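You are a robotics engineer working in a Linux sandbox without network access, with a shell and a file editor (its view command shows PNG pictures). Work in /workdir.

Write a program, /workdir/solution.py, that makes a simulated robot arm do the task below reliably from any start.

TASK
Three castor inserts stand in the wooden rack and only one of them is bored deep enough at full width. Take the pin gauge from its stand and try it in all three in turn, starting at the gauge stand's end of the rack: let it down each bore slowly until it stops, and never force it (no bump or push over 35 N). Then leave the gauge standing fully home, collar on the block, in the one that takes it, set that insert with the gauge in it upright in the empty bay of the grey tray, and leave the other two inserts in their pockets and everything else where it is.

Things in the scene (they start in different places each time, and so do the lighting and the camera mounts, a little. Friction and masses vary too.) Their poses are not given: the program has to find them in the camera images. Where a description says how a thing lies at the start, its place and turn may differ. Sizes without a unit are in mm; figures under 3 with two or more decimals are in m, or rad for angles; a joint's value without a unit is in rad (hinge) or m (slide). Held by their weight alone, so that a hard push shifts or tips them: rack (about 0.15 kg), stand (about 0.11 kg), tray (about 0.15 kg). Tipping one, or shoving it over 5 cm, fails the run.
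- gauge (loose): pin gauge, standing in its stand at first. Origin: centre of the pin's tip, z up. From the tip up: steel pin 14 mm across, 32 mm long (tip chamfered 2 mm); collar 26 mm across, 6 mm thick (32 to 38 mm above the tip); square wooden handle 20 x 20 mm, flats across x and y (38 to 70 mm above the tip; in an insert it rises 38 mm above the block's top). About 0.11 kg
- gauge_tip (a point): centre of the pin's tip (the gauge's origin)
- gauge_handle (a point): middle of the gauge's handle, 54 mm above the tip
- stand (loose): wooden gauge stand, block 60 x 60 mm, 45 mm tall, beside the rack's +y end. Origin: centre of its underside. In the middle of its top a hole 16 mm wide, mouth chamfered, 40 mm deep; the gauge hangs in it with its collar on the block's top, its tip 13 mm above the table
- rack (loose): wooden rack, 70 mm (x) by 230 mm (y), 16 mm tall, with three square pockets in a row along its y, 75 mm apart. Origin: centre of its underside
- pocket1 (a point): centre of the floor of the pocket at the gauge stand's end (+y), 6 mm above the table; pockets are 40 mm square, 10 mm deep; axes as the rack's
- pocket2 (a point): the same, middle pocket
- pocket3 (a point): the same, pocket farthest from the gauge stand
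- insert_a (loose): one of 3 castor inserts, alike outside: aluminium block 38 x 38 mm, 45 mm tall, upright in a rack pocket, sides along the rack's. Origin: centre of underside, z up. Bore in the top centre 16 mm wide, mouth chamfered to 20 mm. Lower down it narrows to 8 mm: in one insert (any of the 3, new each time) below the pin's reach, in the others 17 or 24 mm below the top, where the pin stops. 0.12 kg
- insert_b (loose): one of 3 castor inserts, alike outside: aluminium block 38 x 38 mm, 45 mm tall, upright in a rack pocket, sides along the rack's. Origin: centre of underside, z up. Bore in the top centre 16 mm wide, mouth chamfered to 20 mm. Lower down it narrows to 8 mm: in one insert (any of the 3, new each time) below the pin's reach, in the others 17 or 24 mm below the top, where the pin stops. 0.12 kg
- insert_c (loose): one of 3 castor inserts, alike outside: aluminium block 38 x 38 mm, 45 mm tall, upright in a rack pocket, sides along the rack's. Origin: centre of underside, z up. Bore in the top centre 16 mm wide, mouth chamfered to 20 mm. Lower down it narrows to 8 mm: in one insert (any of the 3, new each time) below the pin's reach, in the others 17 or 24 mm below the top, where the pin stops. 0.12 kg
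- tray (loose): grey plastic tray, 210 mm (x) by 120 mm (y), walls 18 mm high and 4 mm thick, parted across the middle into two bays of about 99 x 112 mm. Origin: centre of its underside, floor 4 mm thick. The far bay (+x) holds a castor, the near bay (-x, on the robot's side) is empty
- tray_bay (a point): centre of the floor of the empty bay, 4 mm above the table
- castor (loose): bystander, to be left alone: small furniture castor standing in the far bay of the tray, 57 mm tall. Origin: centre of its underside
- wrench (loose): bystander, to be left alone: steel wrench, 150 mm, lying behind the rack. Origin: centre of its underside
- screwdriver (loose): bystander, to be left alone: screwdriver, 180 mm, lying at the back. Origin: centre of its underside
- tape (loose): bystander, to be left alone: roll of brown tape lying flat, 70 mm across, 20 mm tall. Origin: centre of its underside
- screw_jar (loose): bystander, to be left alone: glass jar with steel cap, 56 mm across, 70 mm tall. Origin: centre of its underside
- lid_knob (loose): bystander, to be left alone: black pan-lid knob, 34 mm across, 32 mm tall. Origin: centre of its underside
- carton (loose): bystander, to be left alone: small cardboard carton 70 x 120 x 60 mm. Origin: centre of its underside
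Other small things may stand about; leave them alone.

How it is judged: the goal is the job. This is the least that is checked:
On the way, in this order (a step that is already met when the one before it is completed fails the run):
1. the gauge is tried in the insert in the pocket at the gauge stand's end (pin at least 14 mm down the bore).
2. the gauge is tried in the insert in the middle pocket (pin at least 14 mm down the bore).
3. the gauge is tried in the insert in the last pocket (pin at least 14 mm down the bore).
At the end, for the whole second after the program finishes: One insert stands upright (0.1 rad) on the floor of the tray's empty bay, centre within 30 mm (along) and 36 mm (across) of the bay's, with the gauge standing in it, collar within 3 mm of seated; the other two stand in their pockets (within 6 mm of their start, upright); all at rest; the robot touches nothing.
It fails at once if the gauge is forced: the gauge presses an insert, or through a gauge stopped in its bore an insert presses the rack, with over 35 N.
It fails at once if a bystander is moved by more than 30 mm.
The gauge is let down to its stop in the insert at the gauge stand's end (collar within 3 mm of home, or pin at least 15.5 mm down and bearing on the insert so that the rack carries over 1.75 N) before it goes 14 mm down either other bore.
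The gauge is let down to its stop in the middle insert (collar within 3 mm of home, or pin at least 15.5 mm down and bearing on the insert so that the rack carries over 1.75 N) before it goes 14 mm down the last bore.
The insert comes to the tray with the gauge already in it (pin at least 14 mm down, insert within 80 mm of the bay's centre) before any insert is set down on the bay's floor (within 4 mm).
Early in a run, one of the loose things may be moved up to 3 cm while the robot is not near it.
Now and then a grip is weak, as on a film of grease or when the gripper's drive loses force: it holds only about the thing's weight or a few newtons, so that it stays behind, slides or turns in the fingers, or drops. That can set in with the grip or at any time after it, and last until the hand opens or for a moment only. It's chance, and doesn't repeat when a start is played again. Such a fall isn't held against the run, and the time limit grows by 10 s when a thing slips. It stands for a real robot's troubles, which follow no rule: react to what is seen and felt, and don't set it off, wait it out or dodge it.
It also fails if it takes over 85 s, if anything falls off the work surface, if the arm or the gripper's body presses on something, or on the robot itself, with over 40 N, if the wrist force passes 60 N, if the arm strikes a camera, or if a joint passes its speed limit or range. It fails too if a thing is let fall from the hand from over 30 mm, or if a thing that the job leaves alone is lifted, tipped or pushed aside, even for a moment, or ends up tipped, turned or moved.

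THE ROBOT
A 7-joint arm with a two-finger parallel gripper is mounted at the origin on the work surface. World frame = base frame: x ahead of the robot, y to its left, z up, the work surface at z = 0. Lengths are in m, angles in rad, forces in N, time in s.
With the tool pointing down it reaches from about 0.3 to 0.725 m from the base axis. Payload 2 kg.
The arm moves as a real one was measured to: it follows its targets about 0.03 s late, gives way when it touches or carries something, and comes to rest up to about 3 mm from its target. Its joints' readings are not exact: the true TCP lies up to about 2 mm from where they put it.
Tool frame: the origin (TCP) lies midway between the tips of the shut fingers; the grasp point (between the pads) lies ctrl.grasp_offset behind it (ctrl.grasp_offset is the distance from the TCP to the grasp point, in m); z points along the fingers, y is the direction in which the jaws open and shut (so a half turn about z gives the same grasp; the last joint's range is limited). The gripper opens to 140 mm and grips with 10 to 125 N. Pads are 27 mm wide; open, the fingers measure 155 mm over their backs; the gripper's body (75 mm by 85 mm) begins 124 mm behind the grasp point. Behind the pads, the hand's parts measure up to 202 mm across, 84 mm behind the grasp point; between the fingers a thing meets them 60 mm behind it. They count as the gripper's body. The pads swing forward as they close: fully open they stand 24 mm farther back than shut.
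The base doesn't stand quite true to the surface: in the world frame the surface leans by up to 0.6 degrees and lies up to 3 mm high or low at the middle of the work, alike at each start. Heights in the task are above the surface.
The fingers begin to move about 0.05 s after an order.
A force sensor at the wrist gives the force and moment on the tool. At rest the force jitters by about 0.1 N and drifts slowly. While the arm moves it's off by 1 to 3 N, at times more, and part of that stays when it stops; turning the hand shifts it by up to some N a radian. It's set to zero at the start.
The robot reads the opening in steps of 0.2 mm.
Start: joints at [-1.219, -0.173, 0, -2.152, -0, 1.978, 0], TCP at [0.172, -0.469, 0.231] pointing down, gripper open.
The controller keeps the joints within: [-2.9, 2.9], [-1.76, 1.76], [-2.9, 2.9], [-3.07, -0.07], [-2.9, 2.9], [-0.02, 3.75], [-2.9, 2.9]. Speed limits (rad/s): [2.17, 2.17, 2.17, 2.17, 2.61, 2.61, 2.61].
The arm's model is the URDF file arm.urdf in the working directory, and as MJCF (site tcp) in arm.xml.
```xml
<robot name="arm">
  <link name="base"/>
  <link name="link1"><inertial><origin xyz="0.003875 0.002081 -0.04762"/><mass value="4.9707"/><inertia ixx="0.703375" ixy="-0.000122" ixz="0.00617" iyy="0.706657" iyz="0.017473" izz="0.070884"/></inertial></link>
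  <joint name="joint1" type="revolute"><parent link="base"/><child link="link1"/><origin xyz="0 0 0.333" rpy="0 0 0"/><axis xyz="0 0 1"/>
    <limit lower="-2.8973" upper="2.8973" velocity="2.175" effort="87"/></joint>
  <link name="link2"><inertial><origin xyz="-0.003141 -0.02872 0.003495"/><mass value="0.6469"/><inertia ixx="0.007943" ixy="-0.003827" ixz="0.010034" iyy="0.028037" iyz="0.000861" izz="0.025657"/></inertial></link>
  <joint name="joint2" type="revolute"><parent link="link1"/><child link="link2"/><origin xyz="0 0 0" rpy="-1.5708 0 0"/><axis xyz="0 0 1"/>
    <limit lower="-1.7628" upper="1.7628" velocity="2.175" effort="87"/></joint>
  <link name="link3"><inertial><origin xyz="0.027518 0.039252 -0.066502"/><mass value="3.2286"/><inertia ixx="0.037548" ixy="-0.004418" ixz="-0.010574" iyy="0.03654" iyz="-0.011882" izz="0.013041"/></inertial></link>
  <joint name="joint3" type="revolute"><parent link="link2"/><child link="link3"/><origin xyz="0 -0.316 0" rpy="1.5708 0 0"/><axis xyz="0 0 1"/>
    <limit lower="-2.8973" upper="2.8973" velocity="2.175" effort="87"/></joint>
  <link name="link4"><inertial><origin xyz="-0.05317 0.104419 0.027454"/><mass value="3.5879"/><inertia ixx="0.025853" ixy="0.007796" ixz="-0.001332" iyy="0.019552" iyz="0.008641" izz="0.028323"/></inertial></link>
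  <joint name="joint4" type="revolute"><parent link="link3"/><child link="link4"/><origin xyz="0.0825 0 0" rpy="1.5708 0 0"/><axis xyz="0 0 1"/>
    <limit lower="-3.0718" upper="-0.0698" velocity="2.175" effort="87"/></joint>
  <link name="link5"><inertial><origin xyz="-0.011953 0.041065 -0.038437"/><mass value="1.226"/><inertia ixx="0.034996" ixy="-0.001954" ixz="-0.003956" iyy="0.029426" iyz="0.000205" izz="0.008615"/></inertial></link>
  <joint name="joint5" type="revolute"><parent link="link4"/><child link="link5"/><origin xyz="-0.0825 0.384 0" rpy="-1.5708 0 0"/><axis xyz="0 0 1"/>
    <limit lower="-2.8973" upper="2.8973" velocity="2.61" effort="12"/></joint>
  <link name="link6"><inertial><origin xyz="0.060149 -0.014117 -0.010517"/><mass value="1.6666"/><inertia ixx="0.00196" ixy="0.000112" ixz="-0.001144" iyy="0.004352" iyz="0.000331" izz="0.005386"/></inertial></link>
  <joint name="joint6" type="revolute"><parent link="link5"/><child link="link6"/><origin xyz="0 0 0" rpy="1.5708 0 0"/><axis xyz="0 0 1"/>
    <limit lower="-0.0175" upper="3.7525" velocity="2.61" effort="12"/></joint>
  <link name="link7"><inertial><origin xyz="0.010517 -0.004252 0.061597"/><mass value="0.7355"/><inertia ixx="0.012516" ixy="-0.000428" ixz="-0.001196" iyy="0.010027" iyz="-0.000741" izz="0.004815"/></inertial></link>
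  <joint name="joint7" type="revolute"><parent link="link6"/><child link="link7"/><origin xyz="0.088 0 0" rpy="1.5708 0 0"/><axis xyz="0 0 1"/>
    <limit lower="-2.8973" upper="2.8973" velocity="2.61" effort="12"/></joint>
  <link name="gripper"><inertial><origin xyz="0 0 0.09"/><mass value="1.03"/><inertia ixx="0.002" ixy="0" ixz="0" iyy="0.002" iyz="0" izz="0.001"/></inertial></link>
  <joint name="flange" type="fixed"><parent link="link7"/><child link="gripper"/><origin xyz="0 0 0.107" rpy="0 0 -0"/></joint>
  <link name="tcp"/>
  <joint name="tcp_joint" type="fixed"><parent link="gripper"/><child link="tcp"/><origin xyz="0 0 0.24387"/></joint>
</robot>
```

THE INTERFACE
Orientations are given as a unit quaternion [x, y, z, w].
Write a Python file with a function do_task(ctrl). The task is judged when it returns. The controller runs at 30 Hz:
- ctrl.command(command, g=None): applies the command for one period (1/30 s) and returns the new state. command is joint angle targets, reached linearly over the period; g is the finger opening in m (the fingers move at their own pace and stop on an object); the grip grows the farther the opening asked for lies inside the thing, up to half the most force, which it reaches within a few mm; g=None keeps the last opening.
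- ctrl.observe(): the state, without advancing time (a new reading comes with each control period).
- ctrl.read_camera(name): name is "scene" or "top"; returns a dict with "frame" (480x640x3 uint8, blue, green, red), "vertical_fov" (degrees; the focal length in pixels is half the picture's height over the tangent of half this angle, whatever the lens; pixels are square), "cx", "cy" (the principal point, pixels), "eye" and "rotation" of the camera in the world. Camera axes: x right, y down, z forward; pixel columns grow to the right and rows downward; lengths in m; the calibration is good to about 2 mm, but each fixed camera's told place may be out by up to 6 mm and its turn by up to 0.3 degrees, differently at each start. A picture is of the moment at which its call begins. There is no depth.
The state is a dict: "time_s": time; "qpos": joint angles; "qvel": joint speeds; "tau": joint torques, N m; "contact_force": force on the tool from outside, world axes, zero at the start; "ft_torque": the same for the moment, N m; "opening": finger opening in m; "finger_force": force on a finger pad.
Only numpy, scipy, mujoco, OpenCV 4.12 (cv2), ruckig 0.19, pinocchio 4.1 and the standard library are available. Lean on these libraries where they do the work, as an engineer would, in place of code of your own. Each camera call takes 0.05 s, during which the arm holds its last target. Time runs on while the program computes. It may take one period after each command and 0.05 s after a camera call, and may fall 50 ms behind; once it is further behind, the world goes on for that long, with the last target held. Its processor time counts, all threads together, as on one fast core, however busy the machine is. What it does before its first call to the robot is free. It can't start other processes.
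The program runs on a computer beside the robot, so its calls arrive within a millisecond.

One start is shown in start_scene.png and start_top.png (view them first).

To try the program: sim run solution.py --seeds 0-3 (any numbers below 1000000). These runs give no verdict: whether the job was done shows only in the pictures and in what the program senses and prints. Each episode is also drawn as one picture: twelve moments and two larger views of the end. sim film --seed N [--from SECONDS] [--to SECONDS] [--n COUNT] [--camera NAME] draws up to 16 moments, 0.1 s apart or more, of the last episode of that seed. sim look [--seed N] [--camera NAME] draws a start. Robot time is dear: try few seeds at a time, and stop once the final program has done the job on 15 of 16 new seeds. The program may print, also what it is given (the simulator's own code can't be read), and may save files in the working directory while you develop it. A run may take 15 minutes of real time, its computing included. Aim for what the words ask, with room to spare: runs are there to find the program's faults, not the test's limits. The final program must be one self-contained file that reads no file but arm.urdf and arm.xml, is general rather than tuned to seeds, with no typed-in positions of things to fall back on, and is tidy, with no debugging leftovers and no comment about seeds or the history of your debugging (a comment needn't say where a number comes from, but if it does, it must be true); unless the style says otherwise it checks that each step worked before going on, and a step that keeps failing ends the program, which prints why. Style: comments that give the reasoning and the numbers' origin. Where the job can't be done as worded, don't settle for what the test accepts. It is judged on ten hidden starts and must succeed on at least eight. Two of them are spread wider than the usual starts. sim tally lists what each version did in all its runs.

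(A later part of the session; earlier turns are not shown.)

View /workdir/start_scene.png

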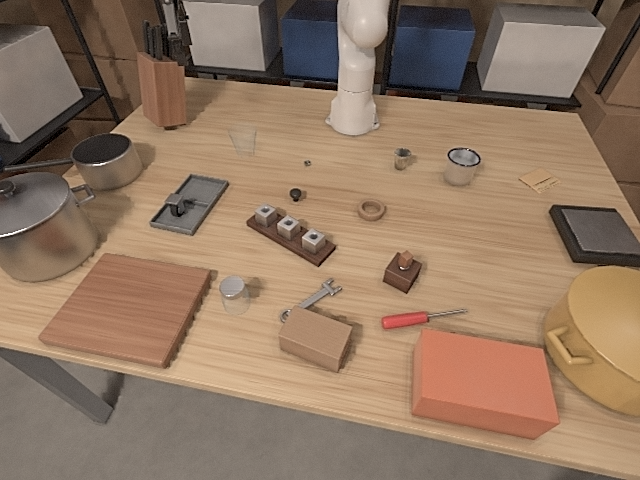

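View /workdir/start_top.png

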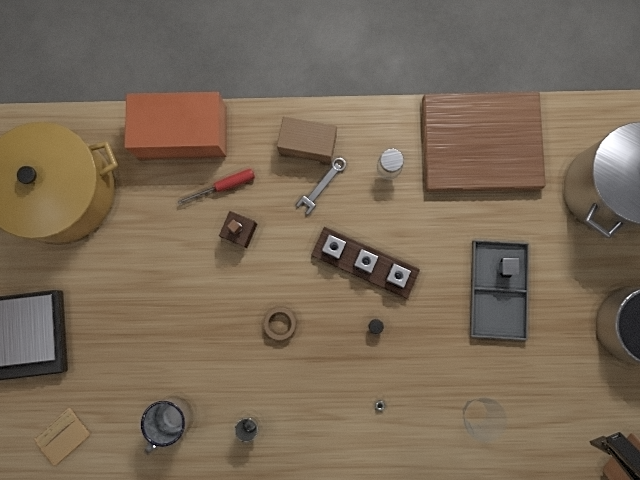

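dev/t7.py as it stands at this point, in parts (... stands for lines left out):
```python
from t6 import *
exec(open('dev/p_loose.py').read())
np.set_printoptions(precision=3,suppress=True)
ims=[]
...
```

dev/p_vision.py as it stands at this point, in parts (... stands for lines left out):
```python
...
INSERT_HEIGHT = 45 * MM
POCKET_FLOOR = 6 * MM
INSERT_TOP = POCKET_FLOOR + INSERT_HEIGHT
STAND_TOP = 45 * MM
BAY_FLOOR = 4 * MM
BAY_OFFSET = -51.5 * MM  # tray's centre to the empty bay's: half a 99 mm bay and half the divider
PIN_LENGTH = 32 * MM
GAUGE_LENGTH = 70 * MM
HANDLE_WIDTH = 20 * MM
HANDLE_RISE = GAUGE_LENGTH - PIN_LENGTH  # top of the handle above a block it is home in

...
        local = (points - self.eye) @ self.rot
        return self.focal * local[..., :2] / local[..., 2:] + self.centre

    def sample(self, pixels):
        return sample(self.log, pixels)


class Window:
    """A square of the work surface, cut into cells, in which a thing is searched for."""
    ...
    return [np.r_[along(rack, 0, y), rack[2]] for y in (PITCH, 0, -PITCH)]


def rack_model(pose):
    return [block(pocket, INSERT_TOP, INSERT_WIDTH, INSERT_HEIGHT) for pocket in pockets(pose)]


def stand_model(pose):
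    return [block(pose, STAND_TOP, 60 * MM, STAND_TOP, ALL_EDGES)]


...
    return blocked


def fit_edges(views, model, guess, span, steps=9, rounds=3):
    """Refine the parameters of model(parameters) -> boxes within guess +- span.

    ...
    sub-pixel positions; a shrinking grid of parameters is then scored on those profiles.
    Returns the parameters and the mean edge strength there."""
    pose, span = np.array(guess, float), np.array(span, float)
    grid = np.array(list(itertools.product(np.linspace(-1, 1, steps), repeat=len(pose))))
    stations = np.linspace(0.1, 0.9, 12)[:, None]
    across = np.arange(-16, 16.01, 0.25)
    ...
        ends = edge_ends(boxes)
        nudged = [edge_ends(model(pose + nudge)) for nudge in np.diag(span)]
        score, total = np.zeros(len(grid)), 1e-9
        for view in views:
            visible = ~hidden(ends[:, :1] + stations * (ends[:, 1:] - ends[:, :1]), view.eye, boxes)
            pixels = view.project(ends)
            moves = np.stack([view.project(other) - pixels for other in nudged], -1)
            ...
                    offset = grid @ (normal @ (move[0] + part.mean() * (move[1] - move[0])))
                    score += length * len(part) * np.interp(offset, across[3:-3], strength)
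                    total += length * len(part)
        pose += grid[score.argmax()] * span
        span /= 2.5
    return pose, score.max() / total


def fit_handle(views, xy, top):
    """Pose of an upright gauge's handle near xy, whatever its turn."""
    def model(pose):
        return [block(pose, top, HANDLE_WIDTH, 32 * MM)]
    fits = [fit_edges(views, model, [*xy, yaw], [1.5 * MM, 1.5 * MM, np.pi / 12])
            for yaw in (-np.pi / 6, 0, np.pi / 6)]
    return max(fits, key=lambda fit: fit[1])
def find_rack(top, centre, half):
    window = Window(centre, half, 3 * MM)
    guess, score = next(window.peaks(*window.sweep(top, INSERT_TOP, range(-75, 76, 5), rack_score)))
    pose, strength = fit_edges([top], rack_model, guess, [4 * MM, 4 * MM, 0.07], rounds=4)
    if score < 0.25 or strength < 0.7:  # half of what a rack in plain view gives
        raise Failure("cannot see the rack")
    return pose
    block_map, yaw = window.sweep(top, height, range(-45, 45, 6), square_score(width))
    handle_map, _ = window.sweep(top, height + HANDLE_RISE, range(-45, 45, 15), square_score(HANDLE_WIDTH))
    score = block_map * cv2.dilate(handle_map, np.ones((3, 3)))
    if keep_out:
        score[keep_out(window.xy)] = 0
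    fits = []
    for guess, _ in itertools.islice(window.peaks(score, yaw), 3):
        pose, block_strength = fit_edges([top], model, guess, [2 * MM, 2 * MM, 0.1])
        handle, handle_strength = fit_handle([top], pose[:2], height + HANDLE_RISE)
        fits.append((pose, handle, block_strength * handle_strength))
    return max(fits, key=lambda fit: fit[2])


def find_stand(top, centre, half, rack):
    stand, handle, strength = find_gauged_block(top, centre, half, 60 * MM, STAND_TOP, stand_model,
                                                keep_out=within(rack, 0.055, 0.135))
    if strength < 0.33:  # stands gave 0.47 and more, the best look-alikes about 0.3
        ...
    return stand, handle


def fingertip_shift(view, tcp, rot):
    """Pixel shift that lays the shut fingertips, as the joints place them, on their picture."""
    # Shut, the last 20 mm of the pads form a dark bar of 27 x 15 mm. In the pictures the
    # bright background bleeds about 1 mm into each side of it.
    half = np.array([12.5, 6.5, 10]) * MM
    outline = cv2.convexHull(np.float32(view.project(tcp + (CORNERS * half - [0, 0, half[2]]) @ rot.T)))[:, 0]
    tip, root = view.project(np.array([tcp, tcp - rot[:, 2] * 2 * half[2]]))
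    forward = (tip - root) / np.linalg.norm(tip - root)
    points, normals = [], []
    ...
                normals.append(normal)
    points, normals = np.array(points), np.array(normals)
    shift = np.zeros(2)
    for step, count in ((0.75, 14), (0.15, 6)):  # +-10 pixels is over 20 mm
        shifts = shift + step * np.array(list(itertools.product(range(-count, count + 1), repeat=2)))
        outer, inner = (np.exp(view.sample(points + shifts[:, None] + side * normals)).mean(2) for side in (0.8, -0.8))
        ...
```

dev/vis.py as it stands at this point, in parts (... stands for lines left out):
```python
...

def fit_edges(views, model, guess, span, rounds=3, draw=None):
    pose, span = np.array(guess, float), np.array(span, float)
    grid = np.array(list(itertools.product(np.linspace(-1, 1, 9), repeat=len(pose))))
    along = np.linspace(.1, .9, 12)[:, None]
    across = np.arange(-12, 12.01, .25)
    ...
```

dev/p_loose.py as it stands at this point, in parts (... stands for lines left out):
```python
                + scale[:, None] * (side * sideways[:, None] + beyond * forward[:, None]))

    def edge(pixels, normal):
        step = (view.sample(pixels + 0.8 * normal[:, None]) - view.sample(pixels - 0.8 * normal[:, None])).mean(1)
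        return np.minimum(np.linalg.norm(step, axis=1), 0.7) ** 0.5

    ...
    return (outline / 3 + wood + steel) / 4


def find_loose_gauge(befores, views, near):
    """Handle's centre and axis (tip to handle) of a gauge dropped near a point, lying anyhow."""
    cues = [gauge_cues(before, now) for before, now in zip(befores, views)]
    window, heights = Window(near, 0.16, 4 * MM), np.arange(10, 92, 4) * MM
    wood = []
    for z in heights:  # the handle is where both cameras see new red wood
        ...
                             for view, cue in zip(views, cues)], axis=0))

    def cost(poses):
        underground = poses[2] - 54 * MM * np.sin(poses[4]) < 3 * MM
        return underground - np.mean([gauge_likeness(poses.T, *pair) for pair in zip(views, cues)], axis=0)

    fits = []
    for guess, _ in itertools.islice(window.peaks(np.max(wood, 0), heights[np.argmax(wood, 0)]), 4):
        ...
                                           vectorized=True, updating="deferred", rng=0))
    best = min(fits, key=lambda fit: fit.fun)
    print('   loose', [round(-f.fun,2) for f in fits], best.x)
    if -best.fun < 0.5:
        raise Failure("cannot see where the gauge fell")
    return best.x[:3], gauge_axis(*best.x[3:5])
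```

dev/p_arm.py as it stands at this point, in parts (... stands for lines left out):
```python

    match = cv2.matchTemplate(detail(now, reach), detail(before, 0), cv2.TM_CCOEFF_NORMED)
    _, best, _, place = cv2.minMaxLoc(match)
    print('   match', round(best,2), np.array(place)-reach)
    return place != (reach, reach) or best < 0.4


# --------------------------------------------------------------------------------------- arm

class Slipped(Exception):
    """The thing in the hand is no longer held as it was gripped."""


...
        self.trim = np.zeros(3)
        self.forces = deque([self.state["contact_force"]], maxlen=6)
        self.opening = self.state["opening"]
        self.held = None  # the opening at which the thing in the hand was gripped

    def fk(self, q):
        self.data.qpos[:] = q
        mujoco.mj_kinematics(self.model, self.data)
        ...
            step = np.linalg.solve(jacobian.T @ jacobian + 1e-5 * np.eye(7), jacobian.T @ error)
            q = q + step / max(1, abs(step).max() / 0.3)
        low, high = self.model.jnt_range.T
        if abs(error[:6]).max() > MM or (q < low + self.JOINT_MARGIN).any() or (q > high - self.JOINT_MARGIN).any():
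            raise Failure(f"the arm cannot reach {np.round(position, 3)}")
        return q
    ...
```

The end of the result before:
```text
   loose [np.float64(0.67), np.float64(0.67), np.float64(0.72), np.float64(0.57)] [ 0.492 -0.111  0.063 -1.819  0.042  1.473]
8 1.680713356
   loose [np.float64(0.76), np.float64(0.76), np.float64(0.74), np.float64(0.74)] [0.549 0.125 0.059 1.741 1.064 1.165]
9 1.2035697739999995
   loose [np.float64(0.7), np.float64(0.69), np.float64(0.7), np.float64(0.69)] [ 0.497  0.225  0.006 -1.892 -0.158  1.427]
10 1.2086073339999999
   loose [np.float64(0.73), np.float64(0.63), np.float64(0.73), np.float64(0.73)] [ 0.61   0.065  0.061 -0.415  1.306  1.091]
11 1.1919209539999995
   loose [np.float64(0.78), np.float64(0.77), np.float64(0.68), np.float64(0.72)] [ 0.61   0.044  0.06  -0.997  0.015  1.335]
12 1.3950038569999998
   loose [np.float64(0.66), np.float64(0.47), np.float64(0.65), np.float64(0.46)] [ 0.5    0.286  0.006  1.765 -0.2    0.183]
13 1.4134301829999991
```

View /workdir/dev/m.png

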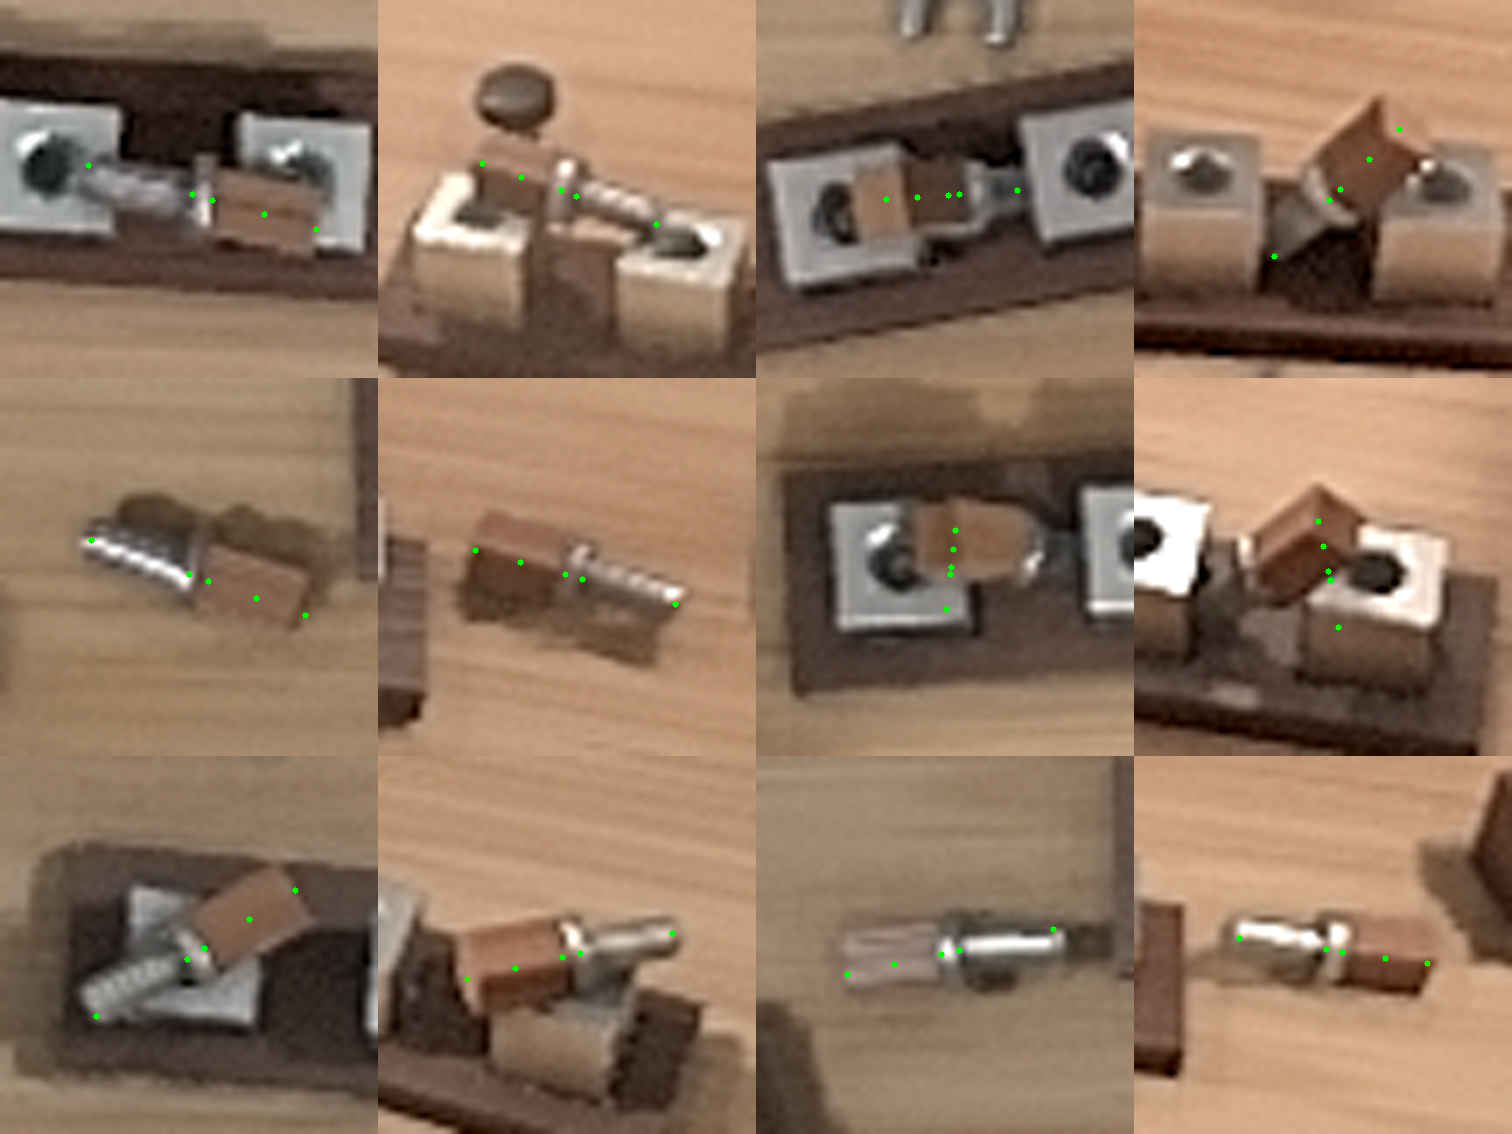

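```bash
cd /workdir; python - <<'E'
v=open('dev/p_vision.py').read(); a=open('dev/p_arm.py').read(); l=open('dev/p_loose.py').read()
def rep(s,x,y):
    assert s.count(x)==1,x
    return s.replace(x,y)
head='''"""Try a pin gauge in three castor inserts and set the one that takes it in the tray.

Plan
1. Find rack, stand and tray in the top picture. The told camera poses can be 10 mm out and a
   bore catches the pin only within 5 mm, so the shut fingertips are shown to both cameras and
   the calibration is corrected on them.
2. Heights come from touch: the fingertips feel the top of the handle, then grip it just above
   the collar. The hand's height where the pin stops then gives each bore's depth.
3. Leave the gauge in the deep bore, carry that insert to the tray and look at the result.
Before a thing is used, the scene camera checks that it hasn't been moved. A gauge that slides,
stays behind or falls, and an insert that stays behind or lands upright, are taken up again.
"""
'''
v=head+v
v=rep(v,"PIN_LENGTH = 32 * MM\n","PIN_LENGTH = 32 * MM\nSTOPS = np.array([17 * MM, 24 * MM, PIN_LENGTH])  # depths at which the pin can stop\n")
v=rep(v,"STAND_TOP = 45 * MM\n","RACK_TOP = 16 * MM\nSTAND_WIDTH = 60 * MM\nSTAND_TOP = 45 * MM\n")
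v=rep(v,"block(pose, STAND_TOP, 60 * MM, STAND_TOP, ALL_EDGES)","block(pose, STAND_TOP, STAND_WIDTH, STAND_TOP, ALL_EDGES)")
v=rep(v,"half, 60 * MM, STAND_TOP","half, STAND_WIDTH, STAND_TOP")
v=rep(v,'''def rack_model(pose):
    return [block(pocket, INSERT_TOP, INSERT_WIDTH, INSERT_HEIGHT) for pocket in pockets(pose)]
''','''def insert_model(pose):
    return [block(pose, INSERT_TOP, INSERT_WIDTH, INSERT_HEIGHT)]


def rack_model(pose):
    return [box for pocket in pockets(pose) for box in insert_model(pocket)]


def tray_model(pose):
    return [(np.r_[pose[:2], 9 * MM], rot_z(pose[2]), np.array([105, 60, 9]) * MM, TOP_EDGES)]
''')
v=rep(v,'''    if keep_out:
        score[keep_out(window.xy)] = 0
''','''    # The handle is at least as red as the table; bores and other metal squares are grey.
    plan = window.mean(window.plan(top, height + HANDLE_RISE), 10 * MM, 10 * MM)
    score *= plan[..., 2] - plan[..., 1] > 0.5 * np.median(top.log[..., 2] - top.log[..., 1])
    if keep_out:
        score[keep_out(window.xy)] = 0
''')
v=rep(v,"def fit_edges(views, model, guess, span, steps=9, rounds=3):","def fit_edges(view, model, guess, span, rounds=3):")
v=rep(v,"np.linspace(-1, 1, steps)","np.linspace(-1, 1, 9)")
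i=v.index("        for view in views:\n            visible"); j=v.index("        pose += grid[score")
body=v[i:j].split('\n')[1:]; v=v[:i]+'\n'.join(x[4:] for x in body)+v[j:]
v=v.replace("fit_edges([top],","fit_edges(top,").replace("fit_handle([top],","fit_handle(top,").replace("fit_handle(views,","fit_handle(view,").replace("fit_edges(views, model, [*xy","fit_edges(view, model, [*xy")
v=v.replace("view.sample(","sample(view.log, ")
v=rep(v,'''
    def sample(self, pixels):
        return sample(self.log, pixels)
''','')
v=rep(v,"# half of what a rack in plain view gives","# in plain view a rack gives over 0.5 and 1.1")
v=rep(v,'''def fingertip_shift(''','''def find_gauged_insert(top, centre):
    insert, _, strength = find_gauged_block(top, centre, 0.14, INSERT_WIDTH, INSERT_TOP, insert_model)
    print('   gauged', strength)
    if strength < 0.33:
        raise Failure("cannot see the insert standing upright with the gauge in it")
    return insert


def fingertip_shift(''')
v=rep(v,'''    # bright background bleeds about 1 mm into each side of it.
    half = np.array([12.5, 6.5, 10]) * MM
    outline = cv2.convexHull(np.float32(view.project(tcp + (CORNERS * half - [0, 0, half[2]]) @ rot.T)))[:, 0]
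''','''    # bright background bleeds into it: it measures 1 mm less on each side and 3 mm at the end.
    half = np.array([12.5, 6.5, 8.5]) * MM
    corners = tcp + (CORNERS * half - [0, 0, half[2] + 3 * MM]) @ rot.T
    outline = cv2.convexHull(np.float32(view.project(corners)))[:, 0]
''')
v=rep(v,"        outer, inner = (np.exp(sample(view.log, points + shifts[:, None] + side * normals)).mean(2) for side in (0.8, -0.8))",
"        outer, inner = (np.exp(sample(view.log, points + shifts[:, None] + side * normals)).mean(2)\n                        for side in (0.8, -0.8))")
v=rep(v,"+-10 pixels is over 20 mm","+-10 pixels is about 20 mm")
moved=a[:a.index('# ------')]; a=a[a.index('# ------'):]
moved=rep(moved,"    print('   match', round(best,2), np.array(place)-reach)\n","")
moved=rep(moved,"best < 0.4","best < 0.2  # the hand may hide much of the thing")
l=l.replace("view.sample(pixels + 0.8 * normal[:, None]) - view.sample(pixels - 0.8 * normal[:, None])).mean(1)","sample(view.log, pixels + gap) - sample(view.log, pixels - gap)).mean(1)").replace("        step = (sample","        gap = 0.8 * normal[:, None]\n        step = (sample")
l=rep(l,"def find_loose_gauge(befores, views, near):","def find_loose_gauge(befores, views, near, ground):")
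l=rep(l,'''dropped near a point, lying anyhow."""''','''dropped near a point, lying anyhow.
    ground(xy) is the height of what it can lie on."""''')
l=rep(l,'''        underground = poses[2] - 54 * MM * np.sin(poses[4]) < 3 * MM
        return underground - np.mean([gauge_likeness(poses.T, *pair) for pair in zip(views, cues)], axis=0)
''','''        poses, sunk = poses.T, 0
        for offset, radius in ((-54, 4), (-38, 6), (-19, 10), (0, 10)):  # tip, pin, collar, handle
            point = poses[:, :3] + offset * MM * gauge_axis(poses[:, 3], poses[:, 4])
            sunk += np.maximum(0, ground(point[:, :2]) + radius * MM * np.cos(poses[:, 4]) - point[:, 2])
        return 20 * sunk - np.mean([gauge_likeness(poses, *pair) for pair in zip(views, cues)], axis=0)
''')
l=rep(l,"    if -best.fun < 0.5:\n","    if -best.fun < 0.5:  # a gauge in plain view gives about 0.7\n")
l=rep(l,"np.arange(10, 92, 4)","np.arange(10, 96, 4)")
i=a.index("    def tick("); a=a[:i]+'''    def tick(self, trim=1):
        """One period towards self.pose (more if a joint would be too fast). `trim` says on
        which axes the position error is integrated away; not on those that are in contact."""
        q = self.ik(self.pose[:3] + self.trim, tool_rotation(*self.pose[3:]), self.q)
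        periods = max(1, int(np.ceil(abs((q - self.q) / self.JOINT_STEP).max())))
        for target in np.linspace(self.q, q, periods + 1)[1:]:
            self.state = self.ctrl.command(target, self.opening)
        self.q = q
        self.tcp, self.rot = self.fk(self.state["qpos"])
        self.forces.append(self.state["contact_force"])
        # Joint friction leaves the arm 1 to 2 mm short of its target. The arm runs one period
        # late, hence the last goal; fast moves would only wind the integrator up.
        if np.linalg.norm(self.pose[:3] - self.last_goal) < 0.08 * DT:
            error = np.multiply(trim, self.last_goal - self.tcp)
            self.trim = np.clip(self.trim + 0.15 * error, -5 * MM, 5 * MM)
        self.last_goal = self.pose[:3].copy()
        if self.held and self.state["opening"] < self.held - 4 * MM:
            self.held, self.let_go_at = None, self.tcp.copy()

    def force(self, periods=5):
        return np.mean(list(self.forces)[-periods:], axis=0)

    def wait(self, seconds, trim=1):
        for _ in range(round(seconds / DT)):
            self.tick(trim)

    def settle(self):
        """Come to rest on the target, long enough for a clean zero of the force sensor."""
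        self.wait(0.17)
        for _ in range(15):
            if np.linalg.norm(self.tcp - self.pose[:3]) < 0.4 * MM:
                break
            self.tick()

    def at(self, xy=None, z=None, yaw=None, tilt=None):
        """The present pose with some parts replaced."""
        xy = self.pose[:2] if xy is None else xy[:2]
        return np.r_[xy, [old if new is None else new for old, new in zip(self.pose[2:], (z, yaw, tilt))]]

    def can_follow(self, *poses):
        """Whether straight moves through the poses stay within reach and the joints' ranges."""
        q, start = self.q, self.pose
        try:
            for end in poses:
                for pose in np.linspace(start, end, 12):
                    q = self.ik(pose[:3], tool_rotation(*pose[3:]), q)
                start = end
        except Failure:
            return False
        return True

    def move(self, *poses, speed=0.4):
        """Straight, jerk-limited moves through the poses, rounding the corners by 6 mm."""
        loaded = self.held
        planner, request, out = Ruckig(5, DT), InputParameter(5), OutputParameter(5)
        request.synchronization = Synchronization.Phase
        request.current_position = self.pose.tolist()
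        pace = 0.5 if loaded else 1.0  # m/s^2; a load then pulls only 5 % more than its weight
        request.max_velocity = [speed] * 3 + [1.4, 0.9]
        request.max_acceleration = [pace] * 3 + [4 * pace, 2.5 * pace]
        request.max_jerk = [8 * pace] * 3 + [30 * pace, 15 * pace]
        for number, pose in enumerate(poses, 1):
            request.target_position = pose.tolist()
            result = Result.Working
            while result == Result.Working:
                result = planner.update(request, out)
                out.pass_to_input(request)
                self.pose = np.array(out.new_position)
                self.tick()
                if np.linalg.norm(self.force(1)) > 20:
                    raise Failure("the hand ran into something")
                if number < len(poses) and np.linalg.norm((self.pose - pose)[:3]) < 6 * MM:
                    break
        if loaded and not self.held:
            raise Slipped

    def feel_down(self, lowest, slow_below, push=4.0):
        """Lower the hand until it meets `push` newtons (above the sensor's 1 to 3 N error).
        Returns the TCP's height there, or None if it reaches `lowest` freely. The hand gives
        way sideways, so that a chamfer can lead it without dragging the light rack along."""
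        self.settle()
        loaded, zero, speed = self.held, self.force(), 0.0
        while self.pose[2] > lowest:
            # Striking a stop at 14 mm/s was measured to give about 4 N.
            cruise = 0.035 if self.pose[2] > slow_below else 0.014
            speed = np.clip(cruise, speed - 0.3 * DT, speed + 0.3 * DT)
            self.pose[2] = max(lowest, self.pose[2] - speed * DT)
            side = (self.force(2) - zero)[:2]
            excess = max(0, np.linalg.norm(side) - 1.0)  # below 1 N it is the sensor's own error
            if excess:
                self.pose[:2] += side / np.linalg.norm(side) * min(4 * MM * excess, 0.015) * DT
            self.tick(trim=(not excess, not excess, 0))
            if loaded and not self.held:
                raise Slipped
            if self.force(1)[2] - zero[2] > push:
                self.wait(0.2, trim=0)
                if self.force(2)[2] - zero[2] > 0.75 * push:  # it lasts, so it was no passing rub
                    return self.tcp[2]
                speed = 0.0
        return None

    def set_fingers(self, opening):
        if self.held:
            self.held, self.let_go_at = None, self.tcp.copy()
        self.opening = opening
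        for _ in range(25):
            if abs(self.state["opening"] - opening) < MM:
                break
            self.tick(trim=0)

    def firm(self):
        return self.state["finger_force"] > 30  # half of a sound grip's 62 N

    def grip(self, width):
        """Close on a thing of the given width, the last 10 mm slowly; True if it is held firmly.
        The order ends 10 mm inside the thing, so the fingers visibly close if it is lost."""
        for self.opening in np.r_[np.arange(width + 10 * MM, width - 4 * MM, -MM), [width - 10 * MM] * 6]:
            self.tick(trim=0)
        if self.firm() and -4 * MM < self.state["opening"] - width < MM:  # the pads give about 2.5 mm
            self.held = self.state["opening"]
        return self.held is not None
'''
a=rep(a,"        self.held = None  # the opening at which the thing in the hand was gripped\n","        self.held = None  # the opening at which the thing in the hand was gripped\n        self.let_go_at = None  # where the TCP was when the last thing left the fingers\n")
a=rep(a,'"""The thing in the hand is no longer held as it was gripped."""','"""The thing in the hand has left the fingers."""')
a=rep(a,'''        if abs(error[:6]).max() > MM or (q < low + self.JOINT_MARGIN).any() or (q > high - self.JOINT_MARGIN).any():''','''        if abs(error[:6]).max() > MM or min((q - low).min(), (high - q).min()) < self.JOINT_MARGIN:''')
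task='''

# --------------------------------------------------------------------------------------- job

# The fingertips end 1.5 mm above the collar, which keeps a push from sliding the gauge up.
GAUGE_GRIP = 30.5 * MM
TIP_DROP = GAUGE_LENGTH - GAUGE_GRIP  # the pin's tip below the TCP
INSERT_GRIP = 27 * MM  # the fingertips stay 8 mm above the rack and 4 mm above the tray's walls
# A load is carried higher than it can slide without leaving the fingers, so it can't strike.
GAUGE_CARRY = INSERT_TOP + GAUGE_LENGTH + MM
INSERT_CARRY = INSERT_TOP + INSERT_HEIGHT + 2 * MM
HOME_DEPTH = STOPS[1:].mean()  # midway between the deeper stop and home
AIMS = np.array([0, 0, 5, -5, 10, -10]) * MM  # along the pads, where the jaws don't centre the gauge
TRIES = 3


class Job:
    def __init__(self, ctrl):
        self.ctrl, self.arm = ctrl, Arm(ctrl)
        self.shift = {"top": np.zeros(2), "scene": np.zeros(2)}
        self.surface = 0.0  # the work surface's height as the arm reads it
        self.tip_drop = TIP_DROP
        self.first_views = top, scene = self.look("top"), self.look("scene")
        # The rack is searched for over the arm's whole reach, the stand on its +y side and
        # the tray on the other.
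        middle = (0.3 + 0.725) / 2
        self.rack = find_rack(top, (middle, 0), 0.42)
        self.stand, self.handle = find_stand(top, (middle, self.rack[1] + 0.27), 0.33, self.rack)
        self.tray = find_tray(top, (middle, self.rack[1] - 0.27), 0.42)
        self.last_seen = dict.fromkeys(("rack", "stand", "tray"), scene)

    def run(self):
        self.calibrate()
        self.take_gauge_from_stand()
        self.deliver(self.find_home())

    def say(self, text):
        print(f"{self.arm.state['time_s']:5.1f} s  {text}")

    # ---- looking

    def look(self, camera):
        return View(self.ctrl.read_camera(camera), self.shift[camera])

    def calibrate(self):
        """Correct both cameras on the shut fingertips, held between stand and rack. The hand
        is tilted, or the wrist would hide them from above, and both ways, so that errors in
        the length of the hand cancel."""
        arm, height, tilt = self.arm, 0.14, 0.7
        window = Window((self.stand[:2] + self.rack[:2]) / 2, 0.25, 10 * MM)
        x, y = window.xy.transpose(2, 0, 1)
        # Best is a bright background in both pictures, near the work.
        merit = sum(cv2.erode(window.plan(view, height)[..., 2], np.ones((7, 7))) for view in self.first_views)
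        merit -= 3 * np.linalg.norm(window.xy - window.centre, axis=2)
        # The tilt puts the wrist 0.23 m to either side: it must be in reach and out of the view.
        merit[(np.hypot(x, abs(y) + 0.23) > 0.72) | (x < 0.4) | (abs(y) > 0.22)] -= 100
        arm.opening = 0.0
        for spot, _ in itertools.islice(window.peaks(merit, np.full_like(merit, height)), 0, 4 * TRIES, 4):
            found = {camera: [] for camera in self.shift}
            for side in (1, -1):
                arm.move(np.r_[spot, -np.pi / 2, side * tilt], speed=0.5)
                arm.wait(0.25, trim=0)
                for camera in found:
                    found[camera].append(fingertip_shift(self.look(camera), arm.tcp, arm.rot))
            print('   cal', spot, found)
            if all(np.linalg.norm(a - b) < 3 and min(score_a, score_b) > 0.12
                   for (a, score_a), (b, score_b) in found.values()):
                break
            self.say("the two views of the fingertips disagree")
        else:
            raise Failure("cannot find the fingertips in the pictures")
        for camera, view in zip(found, self.first_views):
            self.shift[camera] = np.mean([shift for shift, _ in found[camera]], axis=0)
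            view.centre += self.shift[camera]
        for thing in self.last_seen:
            self.locate(thing, *self.first_views)

    def locate(self, thing, top, scene):
        """Find a thing again near its last place. A window holds it after a move of 3 cm."""
        if thing == "rack":
            self.rack = find_rack(top, self.rack[:2], 0.18)
        elif thing == "tray":
            self.tray = find_tray(top, self.tray[:2], 0.2)
        else:
            self.stand, self.handle = find_stand(top, self.stand[:2], 0.1, self.rack)
        self.last_seen[thing] = scene

    def clear_views(self):
        """Draw the hand up and back towards the base, out of the cameras' way, and look."""
        arm = self.arm
        inner = 0.3 * arm.pose[:2] / np.linalg.norm(arm.pose[:2])
        arm.move(arm.at(z=max(arm.pose[2], 0.16)), arm.at(inner, 0.24, tilt=0))
        return self.look("top"), self.look("scene")

    def relocate_if_moved(self, thing, boxes):
        moved = has_moved(self.last_seen[thing], self.look("scene"), boxes)
        if moved:
            self.say(f"the {thing} has moved; looking again")
            self.locate(thing, *self.clear_views())
        return moved

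    def ground(self, xy):
        """Height of the rack, the inserts and the stand at the given points; holes left out."""
        height = within(self.rack, 35 * MM, 115 * MM)(xy) * RACK_TOP
        blocks = [(pocket, INSERT_WIDTH, INSERT_TOP) for pocket in pockets(self.rack)]
        for pose, width, top in blocks + [(self.stand, STAND_WIDTH, STAND_TOP)]:
            solid = within(pose, width / 2, width / 2)(xy) & ~within(pose, 4 * MM, 4 * MM)(xy)
            height = np.where(solid, top, height)
        return height

    # ---- taking hold

    def go_above(self, pose, z, speed=0.4):
        """Straight up to height z if lower, then over to the pose (x, y, yaw)."""
        arm = self.arm
        if arm.pose[2] < z - MM:
            arm.move(arm.at(z=z), speed=0.1)  # slowly, as the arm strays sideways in a fast lift
        arm.move(np.r_[pose[:2], z, pose[2], 0], speed=speed)

    def feel_handle(self, pose, lowest, highest):
        """Height of the handle's top, felt with the shut fingers; None if it isn't there."""
        arm = self.arm
        margin = 6 * MM  # the surface is up to 3 mm out and leans
        clear = self.surface + highest + 25 * MM
        self.go_above(np.r_[pose[:2], wrap(pose[2], np.pi / 2)], clear)
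        arm.set_fingers(0.0)
        arm.move(arm.at(z=self.surface + highest + margin))
        return arm.feel_down(self.surface + lowest - margin, np.inf)

    def take(self, name, width, z):
        """From right above a square thing, lower the fingertips to z around it and grip."""
        arm = self.arm
        above = arm.at(z=arm.tcp[2] + 2 * MM)
        for _ in range(TRIES):
            arm.move(above)
            arm.set_fingers(width + 20 * MM)
            if arm.feel_down(z, -np.inf) is None:
                arm.settle()
                if arm.grip(width):
                    return
            self.say(f"no firm grip on the {name}")
            arm.set_fingers(width + 20 * MM)
        raise Failure(f"cannot grip the {name}")

    def take_standing_gauge(self, pose, lowest, highest):
        """Take the gauge out of a hole; returns the height of its top, None if it isn't there."""
        top = self.feel_handle(pose, lowest, highest)
        if top is not None:
            self.take("gauge", HANDLE_WIDTH, top - GAUGE_GRIP)
            self.tip_drop = TIP_DROP
        return top

    def take_gauge_from_stand(self):
        nominal = STAND_TOP + HANDLE_RISE
        for _ in range(TRIES):
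            self.go_above(np.r_[self.handle[:2], wrap(self.handle[2], np.pi / 2)], nominal + 25 * MM)
            self.relocate_if_moved("stand", stand_model(self.stand))
            pose = np.r_[(self.stand[:2] + self.handle[:2]) / 2, self.handle[2]]
            top = self.take_standing_gauge(pose, nominal, nominal)
            if top is not None:
                self.surface = top - nominal
                self.say("gauge taken from its stand")
                return
            self.locate("stand", *self.clear_views())
        raise Failure("cannot feel the gauge in its stand")

    def retake_gauge(self, hole, block_top):
        """Take the gauge from a hole it may stand in, with the hand turned as it is now.
        Returns how deep its pin stood, or None if it isn't there."""
        heights = block_top + GAUGE_LENGTH - STOPS[[-1, 0]]
        top = self.take_standing_gauge(np.r_[hole[:2], self.arm.pose[3]], *heights)
        return None if top is None else self.surface + block_top + GAUGE_LENGTH - top

    # ---- a lost gauge

    def recover_gauge(self):
        arm = self.arm
        for hole, block_top in [(self.stand, STAND_TOP)] + [(p, INSERT_TOP) for p in pockets(self.rack)]:
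            above_it = np.linalg.norm(arm.let_go_at[:2] - hole[:2]) < 8 * MM
            if above_it and self.retake_gauge(hole, block_top) is not None:
                return
        self.say("the gauge has fallen over; standing it in its stand again")
        near = arm.let_go_at[:2]
        for _ in range(TRIES):
            centre, axis = find_loose_gauge(self.first_views, self.clear_views(), near, self.ground)
            near = centre[:2]
            if self.stand_up(centre, axis) and self.retake_gauge(self.stand, STAND_TOP) is not None:
                return
        raise Failure("cannot pick up the fallen gauge")

    def plan_pick(self, centre, axis):
        """Pose that grips a fallen gauge's handle, and the hand's tilt that then holds it
        upright. The turn is shared between the two, so that the hand never lies flat."""
        bearing, lean = np.arctan2(axis[1], axis[0]), np.arccos(axis[2])
        yaw = wrap(bearing, np.pi)
        side = np.sign(np.cos(bearing - yaw))
        fingers = MM * np.array(list(itertools.product((-16, 16), (-30, -15, 15, 30), range(-100, -19, 10))))
        for tilt in np.minimum(lean, (0.75, 0.6, 0.45, 0.3)):
            rot = tool_rotation(yaw, side * tilt)
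            pose = np.r_[centre + 5 * MM * rot[:, 2], yaw, side * tilt]
            pose[2] = max(pose[2], self.surface + 2 * MM + 13.5 * MM * np.sin(tilt))  # the pad's corner
            points = pose[:3] + fingers @ rot.T
            if (lean - tilt < 1.3 and (points[:, 2] > self.ground(points[:, :2])).all()
                    and self.arm.can_follow(np.r_[pose[:2], 0.14, pose[3:]], pose)):
                return pose, side * (tilt - lean)
        raise Failure("the gauge has fallen where the hand cannot get at it")

    def stand_up(self, centre, axis):
        """Pick up a fallen gauge and put it back in its stand; False if the grip missed it."""
        arm = self.arm
        pick, upright_tilt = self.plan_pick(centre, axis)
        arm.set_fingers(HANDLE_WIDTH + 22 * MM)
        arm.move(np.r_[pick[:2], 0.14, pick[3:]], np.r_[pick[:2], pick[2] + 30 * MM, pick[3:]])
        if arm.feel_down(pick[2], pick[2] + 5 * MM) is not None:
            arm.move(arm.at(z=arm.tcp[2] + MM))
        arm.settle()
        if not arm.grip(HANDLE_WIDTH):
            arm.set_fingers(HANDLE_WIDTH + 22 * MM)
            return False
        tip_in_hand = (centre - 54 * MM * axis - arm.tcp) @ arm.rot * [1, 0, 1]  # the jaws centre it
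        yaw = -np.copysign(np.pi / 2, upright_tilt)  # the wrist leans towards the middle of the table
        mouth = np.r_[self.stand[:2], self.surface + STAND_TOP] - tool_rotation(yaw, upright_tilt) @ tip_in_hand
        arm.move(arm.at(z=0.16), speed=0.15)
        arm.move(np.r_[mouth[:2], 0.16, yaw, upright_tilt])
        for aim in AIMS[1:]:
            arm.move(arm.at(z=mouth[2] + 10 * MM), speed=0.15)
            arm.move(arm.at(mouth[:2] + [0, aim]))
            stop = arm.feel_down(mouth[2] - 25 * MM, mouth[2] + 5 * MM)
            if stop is None or stop < mouth[2] - 10 * MM:
                arm.set_fingers(HANDLE_WIDTH + 22 * MM)
                arm.move(arm.at(z=0.14))
                arm.move(arm.at(yaw=0, tilt=0))
                return True
        raise Failure("cannot put the gauge back in its stand")

    # ---- gauging

    def let_down(self, number, aim):
        """Lower the gauge into an insert until it stops; returns the pin's depth."""
        self.go_above(pockets(self.rack)[number], self.surface + GAUGE_CARRY)
        self.relocate_if_moved("rack", insert_model(pockets(self.rack)[number]))
        pocket = pockets(self.rack)[number]
        self.go_above(np.r_[along(pocket, aim, 0), pocket[2]], self.surface + GAUGE_CARRY)
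        mouth = self.surface + INSERT_TOP + self.tip_drop
        stop = self.arm.feel_down(mouth - PIN_LENGTH - 10 * MM, mouth + 4 * MM, push=5.0)
        if stop is None:
            raise Failure(f"the gauge met nothing at insert {number + 1}")
        return mouth - stop

    def measure_tip(self, number):
        """Touch the pin on a corner of the insert's top to learn how far it hangs below the TCP."""
        pocket = pockets(self.rack)[number]
        self.go_above(np.r_[along(pocket, 12 * MM, 12 * MM), pocket[2]], self.surface + GAUGE_CARRY)
        stop = self.arm.feel_down(self.surface + INSERT_TOP + TIP_DROP - 6 * MM, np.inf)
        if stop is not None:
            self.tip_drop = stop - self.surface - INSERT_TOP

    def regrip(self, number):
        """Let go of the gauge in its bore and take it afresh; returns the depth at which it
        stood, which no sliding in the fingers has spoilt."""
        self.arm.set_fingers(HANDLE_WIDTH + 20 * MM)
        depth = self.retake_gauge(pockets(self.rack)[number], INSERT_TOP)
        if depth is None:
            raise Failure(f"the gauge is not standing in insert {number + 1}")
        return depth

    def try_insert(self, number):
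        """Leave the gauge, firmly held, at its stop in an insert; returns the depth."""
        aims = deque(AIMS)
        for _ in range(len(AIMS) + 1):
            try:
                if not self.arm.held:
                    self.recover_gauge()
                depth = self.let_down(number, aims[0])
                # Sliding down in the fingers makes a depth read small; the collar keeps it
                # from reading more than 1.5 mm large.
                if depth < 6 * MM:
                    self.say("the gauge stopped high: it has slid in the fingers or missed the bore")
                    self.measure_tip(number)
                    aims.rotate(-1)
                    continue
                known_stop = ((STOPS - 2 * MM < depth) & (depth < STOPS + 3 * MM)).any()
                if not (known_stop and self.arm.firm() and abs(self.tip_drop - TIP_DROP) < 2 * MM):
                    self.say(f"doubtful grip (depth reads {depth / MM:.1f} mm); gripping again")
                    depth = self.regrip(number)
                if depth > STOPS[0] - 3 * MM:
                    self.say(f"insert {number + 1}: the pin stops {depth / MM:.1f} mm down")
                    return depth
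            except Slipped:
                self.say("the gauge slipped from the fingers")
        raise Failure(f"cannot let the gauge down to its stop in insert {number + 1}")

    def find_home(self):
        """Try all three in turn, then leave the gauge home; returns that insert's number."""
        depths = [self.try_insert(number) for number in range(3)]
        if max(depths) < HOME_DEPTH:  # a slide of 8 or 15 mm makes the deep bore read as a stop
            self.say("no bore took the gauge, so it may have slid; gripping again")
            depths[2] = self.regrip(2)
        if depths[2] > HOME_DEPTH:
            return 2
        for number in sorted((0, 1), key=lambda n: -depths[n]):
            depth = self.try_insert(number)
            if depth < HOME_DEPTH < depths[number]:
                depth = self.regrip(number)
            if depth > HOME_DEPTH:
                return number
        raise Failure("none of the inserts takes the gauge")

    # ---- to the tray

    def deliver(self, number):
        arm = self.arm
        arm.set_fingers(INSERT_WIDTH + 20 * MM)
        insert, top = pockets(self.rack)[number], self.surface + INSERT_TOP
        if self.relocate_if_moved("tray", tray_model(self.tray)):
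            self.go_above(insert, top + HANDLE_RISE + 25 * MM)
            arm.move(arm.at(z=top + HANDLE_RISE))
        bay = np.r_[along(self.tray, BAY_OFFSET, 0), self.tray[2]]
        on_floor = self.surface + BAY_FLOOR + INSERT_HEIGHT - INSERT_GRIP
        for _ in range(TRIES):
            try:
                self.take("insert", INSERT_WIDTH, top - INSERT_GRIP)
                # At 0.2 m/s a dropped insert has too little energy to tip over its edge.
                self.go_above(bay, self.surface + INSERT_CARRY, speed=0.2)
                arm.move(arm.at(z=on_floor + INSERT_GRIP + 3 * MM), speed=0.12)
                # A weak grip may slide before it builds up the push, so no stop is no fault.
                arm.feel_down(on_floor - 8 * MM, on_floor + 4 * MM)
            except Slipped:
                self.say("the insert slipped from the fingers")
            arm.set_fingers(INSERT_WIDTH + 20 * MM)
            insert = find_gauged_insert(self.clear_views()[0], arm.let_go_at[:2])
            if within(bay, 24 * MM, 30 * MM)(insert[:2]):  # 6 mm or more from the walls
                self.say(f"done: the insert stands {np.linalg.norm(insert[:2] - bay[:2]) / MM:.0f} mm "
                         "from the bay's centre with the gauge in it")
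                return
            # It may stand on anything from the table to the rack's top.
            handle_top = self.feel_handle(insert, INSERT_HEIGHT + HANDLE_RISE, RACK_TOP + INSERT_HEIGHT + HANDLE_RISE)
            if handle_top is None:
                raise Failure("the insert is not standing where it was seen")
            top = handle_top - HANDLE_RISE
        raise Failure("cannot get the insert to the tray")


def do_task(ctrl):
    try:
        Job(ctrl).run()
    except Failure as reason:
        print(f"Stopped: {reason}")
'''
open('solution.py','w').write(v+moved.rstrip('\n')+'\n'+l+'\n\n'+a+task)
E
cat > dev/x_drop.py <<'E'


# test harness: fakes slips by opening the fingers for a moment, hidden from the program
_tick = Arm.tick
def tick(self, trim=1):
    if not hasattr(self,'k'):
        self.k=int(self.ctrl.pics[0][2]['eye'][0]*1e5)%4; self.dist=0; self.prev=self.pose[:2].copy(); self.n=0
    keep=self.opening
    if self.held or 0<self.n<8:
        self.dist+=np.linalg.norm(self.pose[:2]-self.prev)
        if self.dist>[.05,.12,.23,.27][self.k] and self.n<8:
            self.n+=1; self.opening=.026
    self.prev=self.pose[:2].copy()
    _tick(self,trim); self.opening=keep
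Arm.tick=tick
E
SRC=solution.py EXTRA=dev/x_drop.py bash dev/go.sh 8-11 | grep -v drawn
```

```text
seed 8: ran (93.32 s, 1.95 s of it while the program computed)
  peaks (forces smoothed over 0.04 s; joint_speed as a share of its limit): {'wrist_N': 6.3, 'joint_speed': 0.79}
  printed:
       cal [0.4162 0.0064 0.14  ] {'top': [(array([2.4, 1.2]), np.float32(0.46962798)), (array([2.4, 0.6]), np.float32(0.33225203))], 'scene': [(array([-1.05,  2.4 ]), np.float32(0.51766765)), (array([-0.9,  2.4]), np.float32(0.42637837))]}
     11.8 s  gauge taken from its stand
     18.3 s  doubtful grip (depth reads 29.6 mm); gripping again
     25.6 s  insert 1: the pin stops 32.2 mm down
     31.2 s  insert 2: the pin stops 24.2 mm down
     33.0 s  the gauge slipped from the fingers
     33.0 s  the gauge has fallen over; standing it in its stand again
       loose [np.float64(0.61), np.float64(0.73), np.float64(0.56), np.float64(0.58)] [ 0.5036 -0.1436  0.0648 -1.4631 -0.066   1.4727]
     68.6 s  doubtful grip (depth reads 18.9 mm); gripping again
     74.5 s  insert 3: the pin stops 17.3 mm down
     80.9 s  insert 1: the pin stops 32.2 mm down
       gauged 0.4476091406927402
     91.8 s  done: the insert stands 2 mm from the bay's centre with the gauge in it
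    REC 0.48935
seed 9: ran (46.22 s, 1.45 s of it while the program computed)
  peaks (forces smoothed over 0.04 s; joint_speed as a share of its limit): {'wrist_N': 5.36, 'joint_speed': 0.72}
  printed:
       cal [0.5037 0.2126 0.14  ] {'top': [(array([-1.35, -4.65]), np.float32(0.24557124)), (array([-1.35, -4.8 ]), np.float32(0.60263014))], 'scene': [(array([ 1.05, -0.3 ]), np.float32(0.53525966)), (array([ 0.9, -0.3]), np.float32(0.6458247))]}
     11.7 s  gauge taken from its stand
     17.3 s  insert 1: the pin stops 17.6 mm down
     19.1 s  the gauge slipped from the fingers
     22.5 s  the gauge has fallen over; standing it in its stand again
       loose [np.float64(0.76), np.float64(0.75), np.float64(0.72), np.float64(0.74)] [ 0.4744  0.071   0.0099 -2.0538 -0.0977  0.0835]
    Stopped: cannot put the gauge back in its stand
    REC 0.46932
seed 10: ran (91.1 s, 2.52 s of it while the program computed)
  peaks (forces smoothed over 0.04 s; joint_speed as a share of its limit): {'wrist_N': 9.56, 'joint_speed': 0.78}
  printed:
       cal [0.5161 0.2169 0.14  ] {'top': [(array([-0.9 , -1.05]), np.float32(0.23157626)), (array([-0.45, -1.2 ]), np.float32(0.49032745))], 'scene': [(array([3.  , 1.35]), np.float32(0.45067737)), (array([2.85, 1.35]), np.float32(0.52885735))]}
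     12.0 s  gauge taken from its stand
     14.5 s  the gauge slipped from the fingers
     14.5 s  the gauge has fallen over; standing it in its stand again
       loose [np.float64(0.71), np.float64(0.69), np.float64(0.64), np.float64(0.68)] [ 0.5504  0.2318  0.0289 -0.2674  0.2949  1.2801]
       loose [np.float64(0.69), np.float64(0.69), np.float64(0.62), np.float64(0.68)] [ 0.5511  0.2305  0.0118 -0.3692 -0.0283  0.5921]
     54.3 s  the rack has moved; looking again
     61.7 s  doubtful grip (depth reads 19.1 mm); gripping again
     67.5 s  insert 1: the pin stops 16.9 mm down
     72.9 s  insert 2: the pin stops 24.2 mm down
     79.0 s  insert 3: the pin stops 30.4 mm down
       gauged 0.36911329798255815
     89.6 s  done: the insert stands 2 mm from the bay's centre with the gauge in it
    REC 0.49585
seed 11: ran (62.23 s, 2.66 s of it while the program computed)
  peaks (forces smoothed over 0.04 s; joint_speed as a share of its limit): {'wrist_N': 4.75, 'joint_speed': 0.73}
  printed:
       cal [0.4811 0.059  0.14  ] {'top': [(array([0.6 , 3.45]), np.float32(0.48321593)), (array([0.45, 2.55]), np.float32(0.46913594))], 'scene': [(array([-1.35, -0.6 ]), np.float32(0.6340379)), (array([-1.5, -0.3]), np.float32(0.5086833))]}
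     11.9 s  gauge taken from its stand
     17.6 s  doubtful grip (depth reads 19.3 mm); gripping again
     23.5 s  insert 1: the pin stops 17.7 mm down
     25.3 s  the gauge slipped from the fingers
     28.7 s  the gauge has fallen over; standing it in its stand again
       loose [np.float64(0.71), np.float64(0.48), np.float64(0.66), np.float64(0.47)] [ 0.7033  0.046   0.018   3.0023 -0.0773  1.1677]
       loose [np.float64(0.71), np.float64(0.71), np.float64(0.5), np.float64(0.5)] [ 0.7052  0.0462  0.0122 -3.3274 -0.26    1.4694]
    Stopped: cannot put the gauge back in its stand
    REC 0.46594
4 run
```

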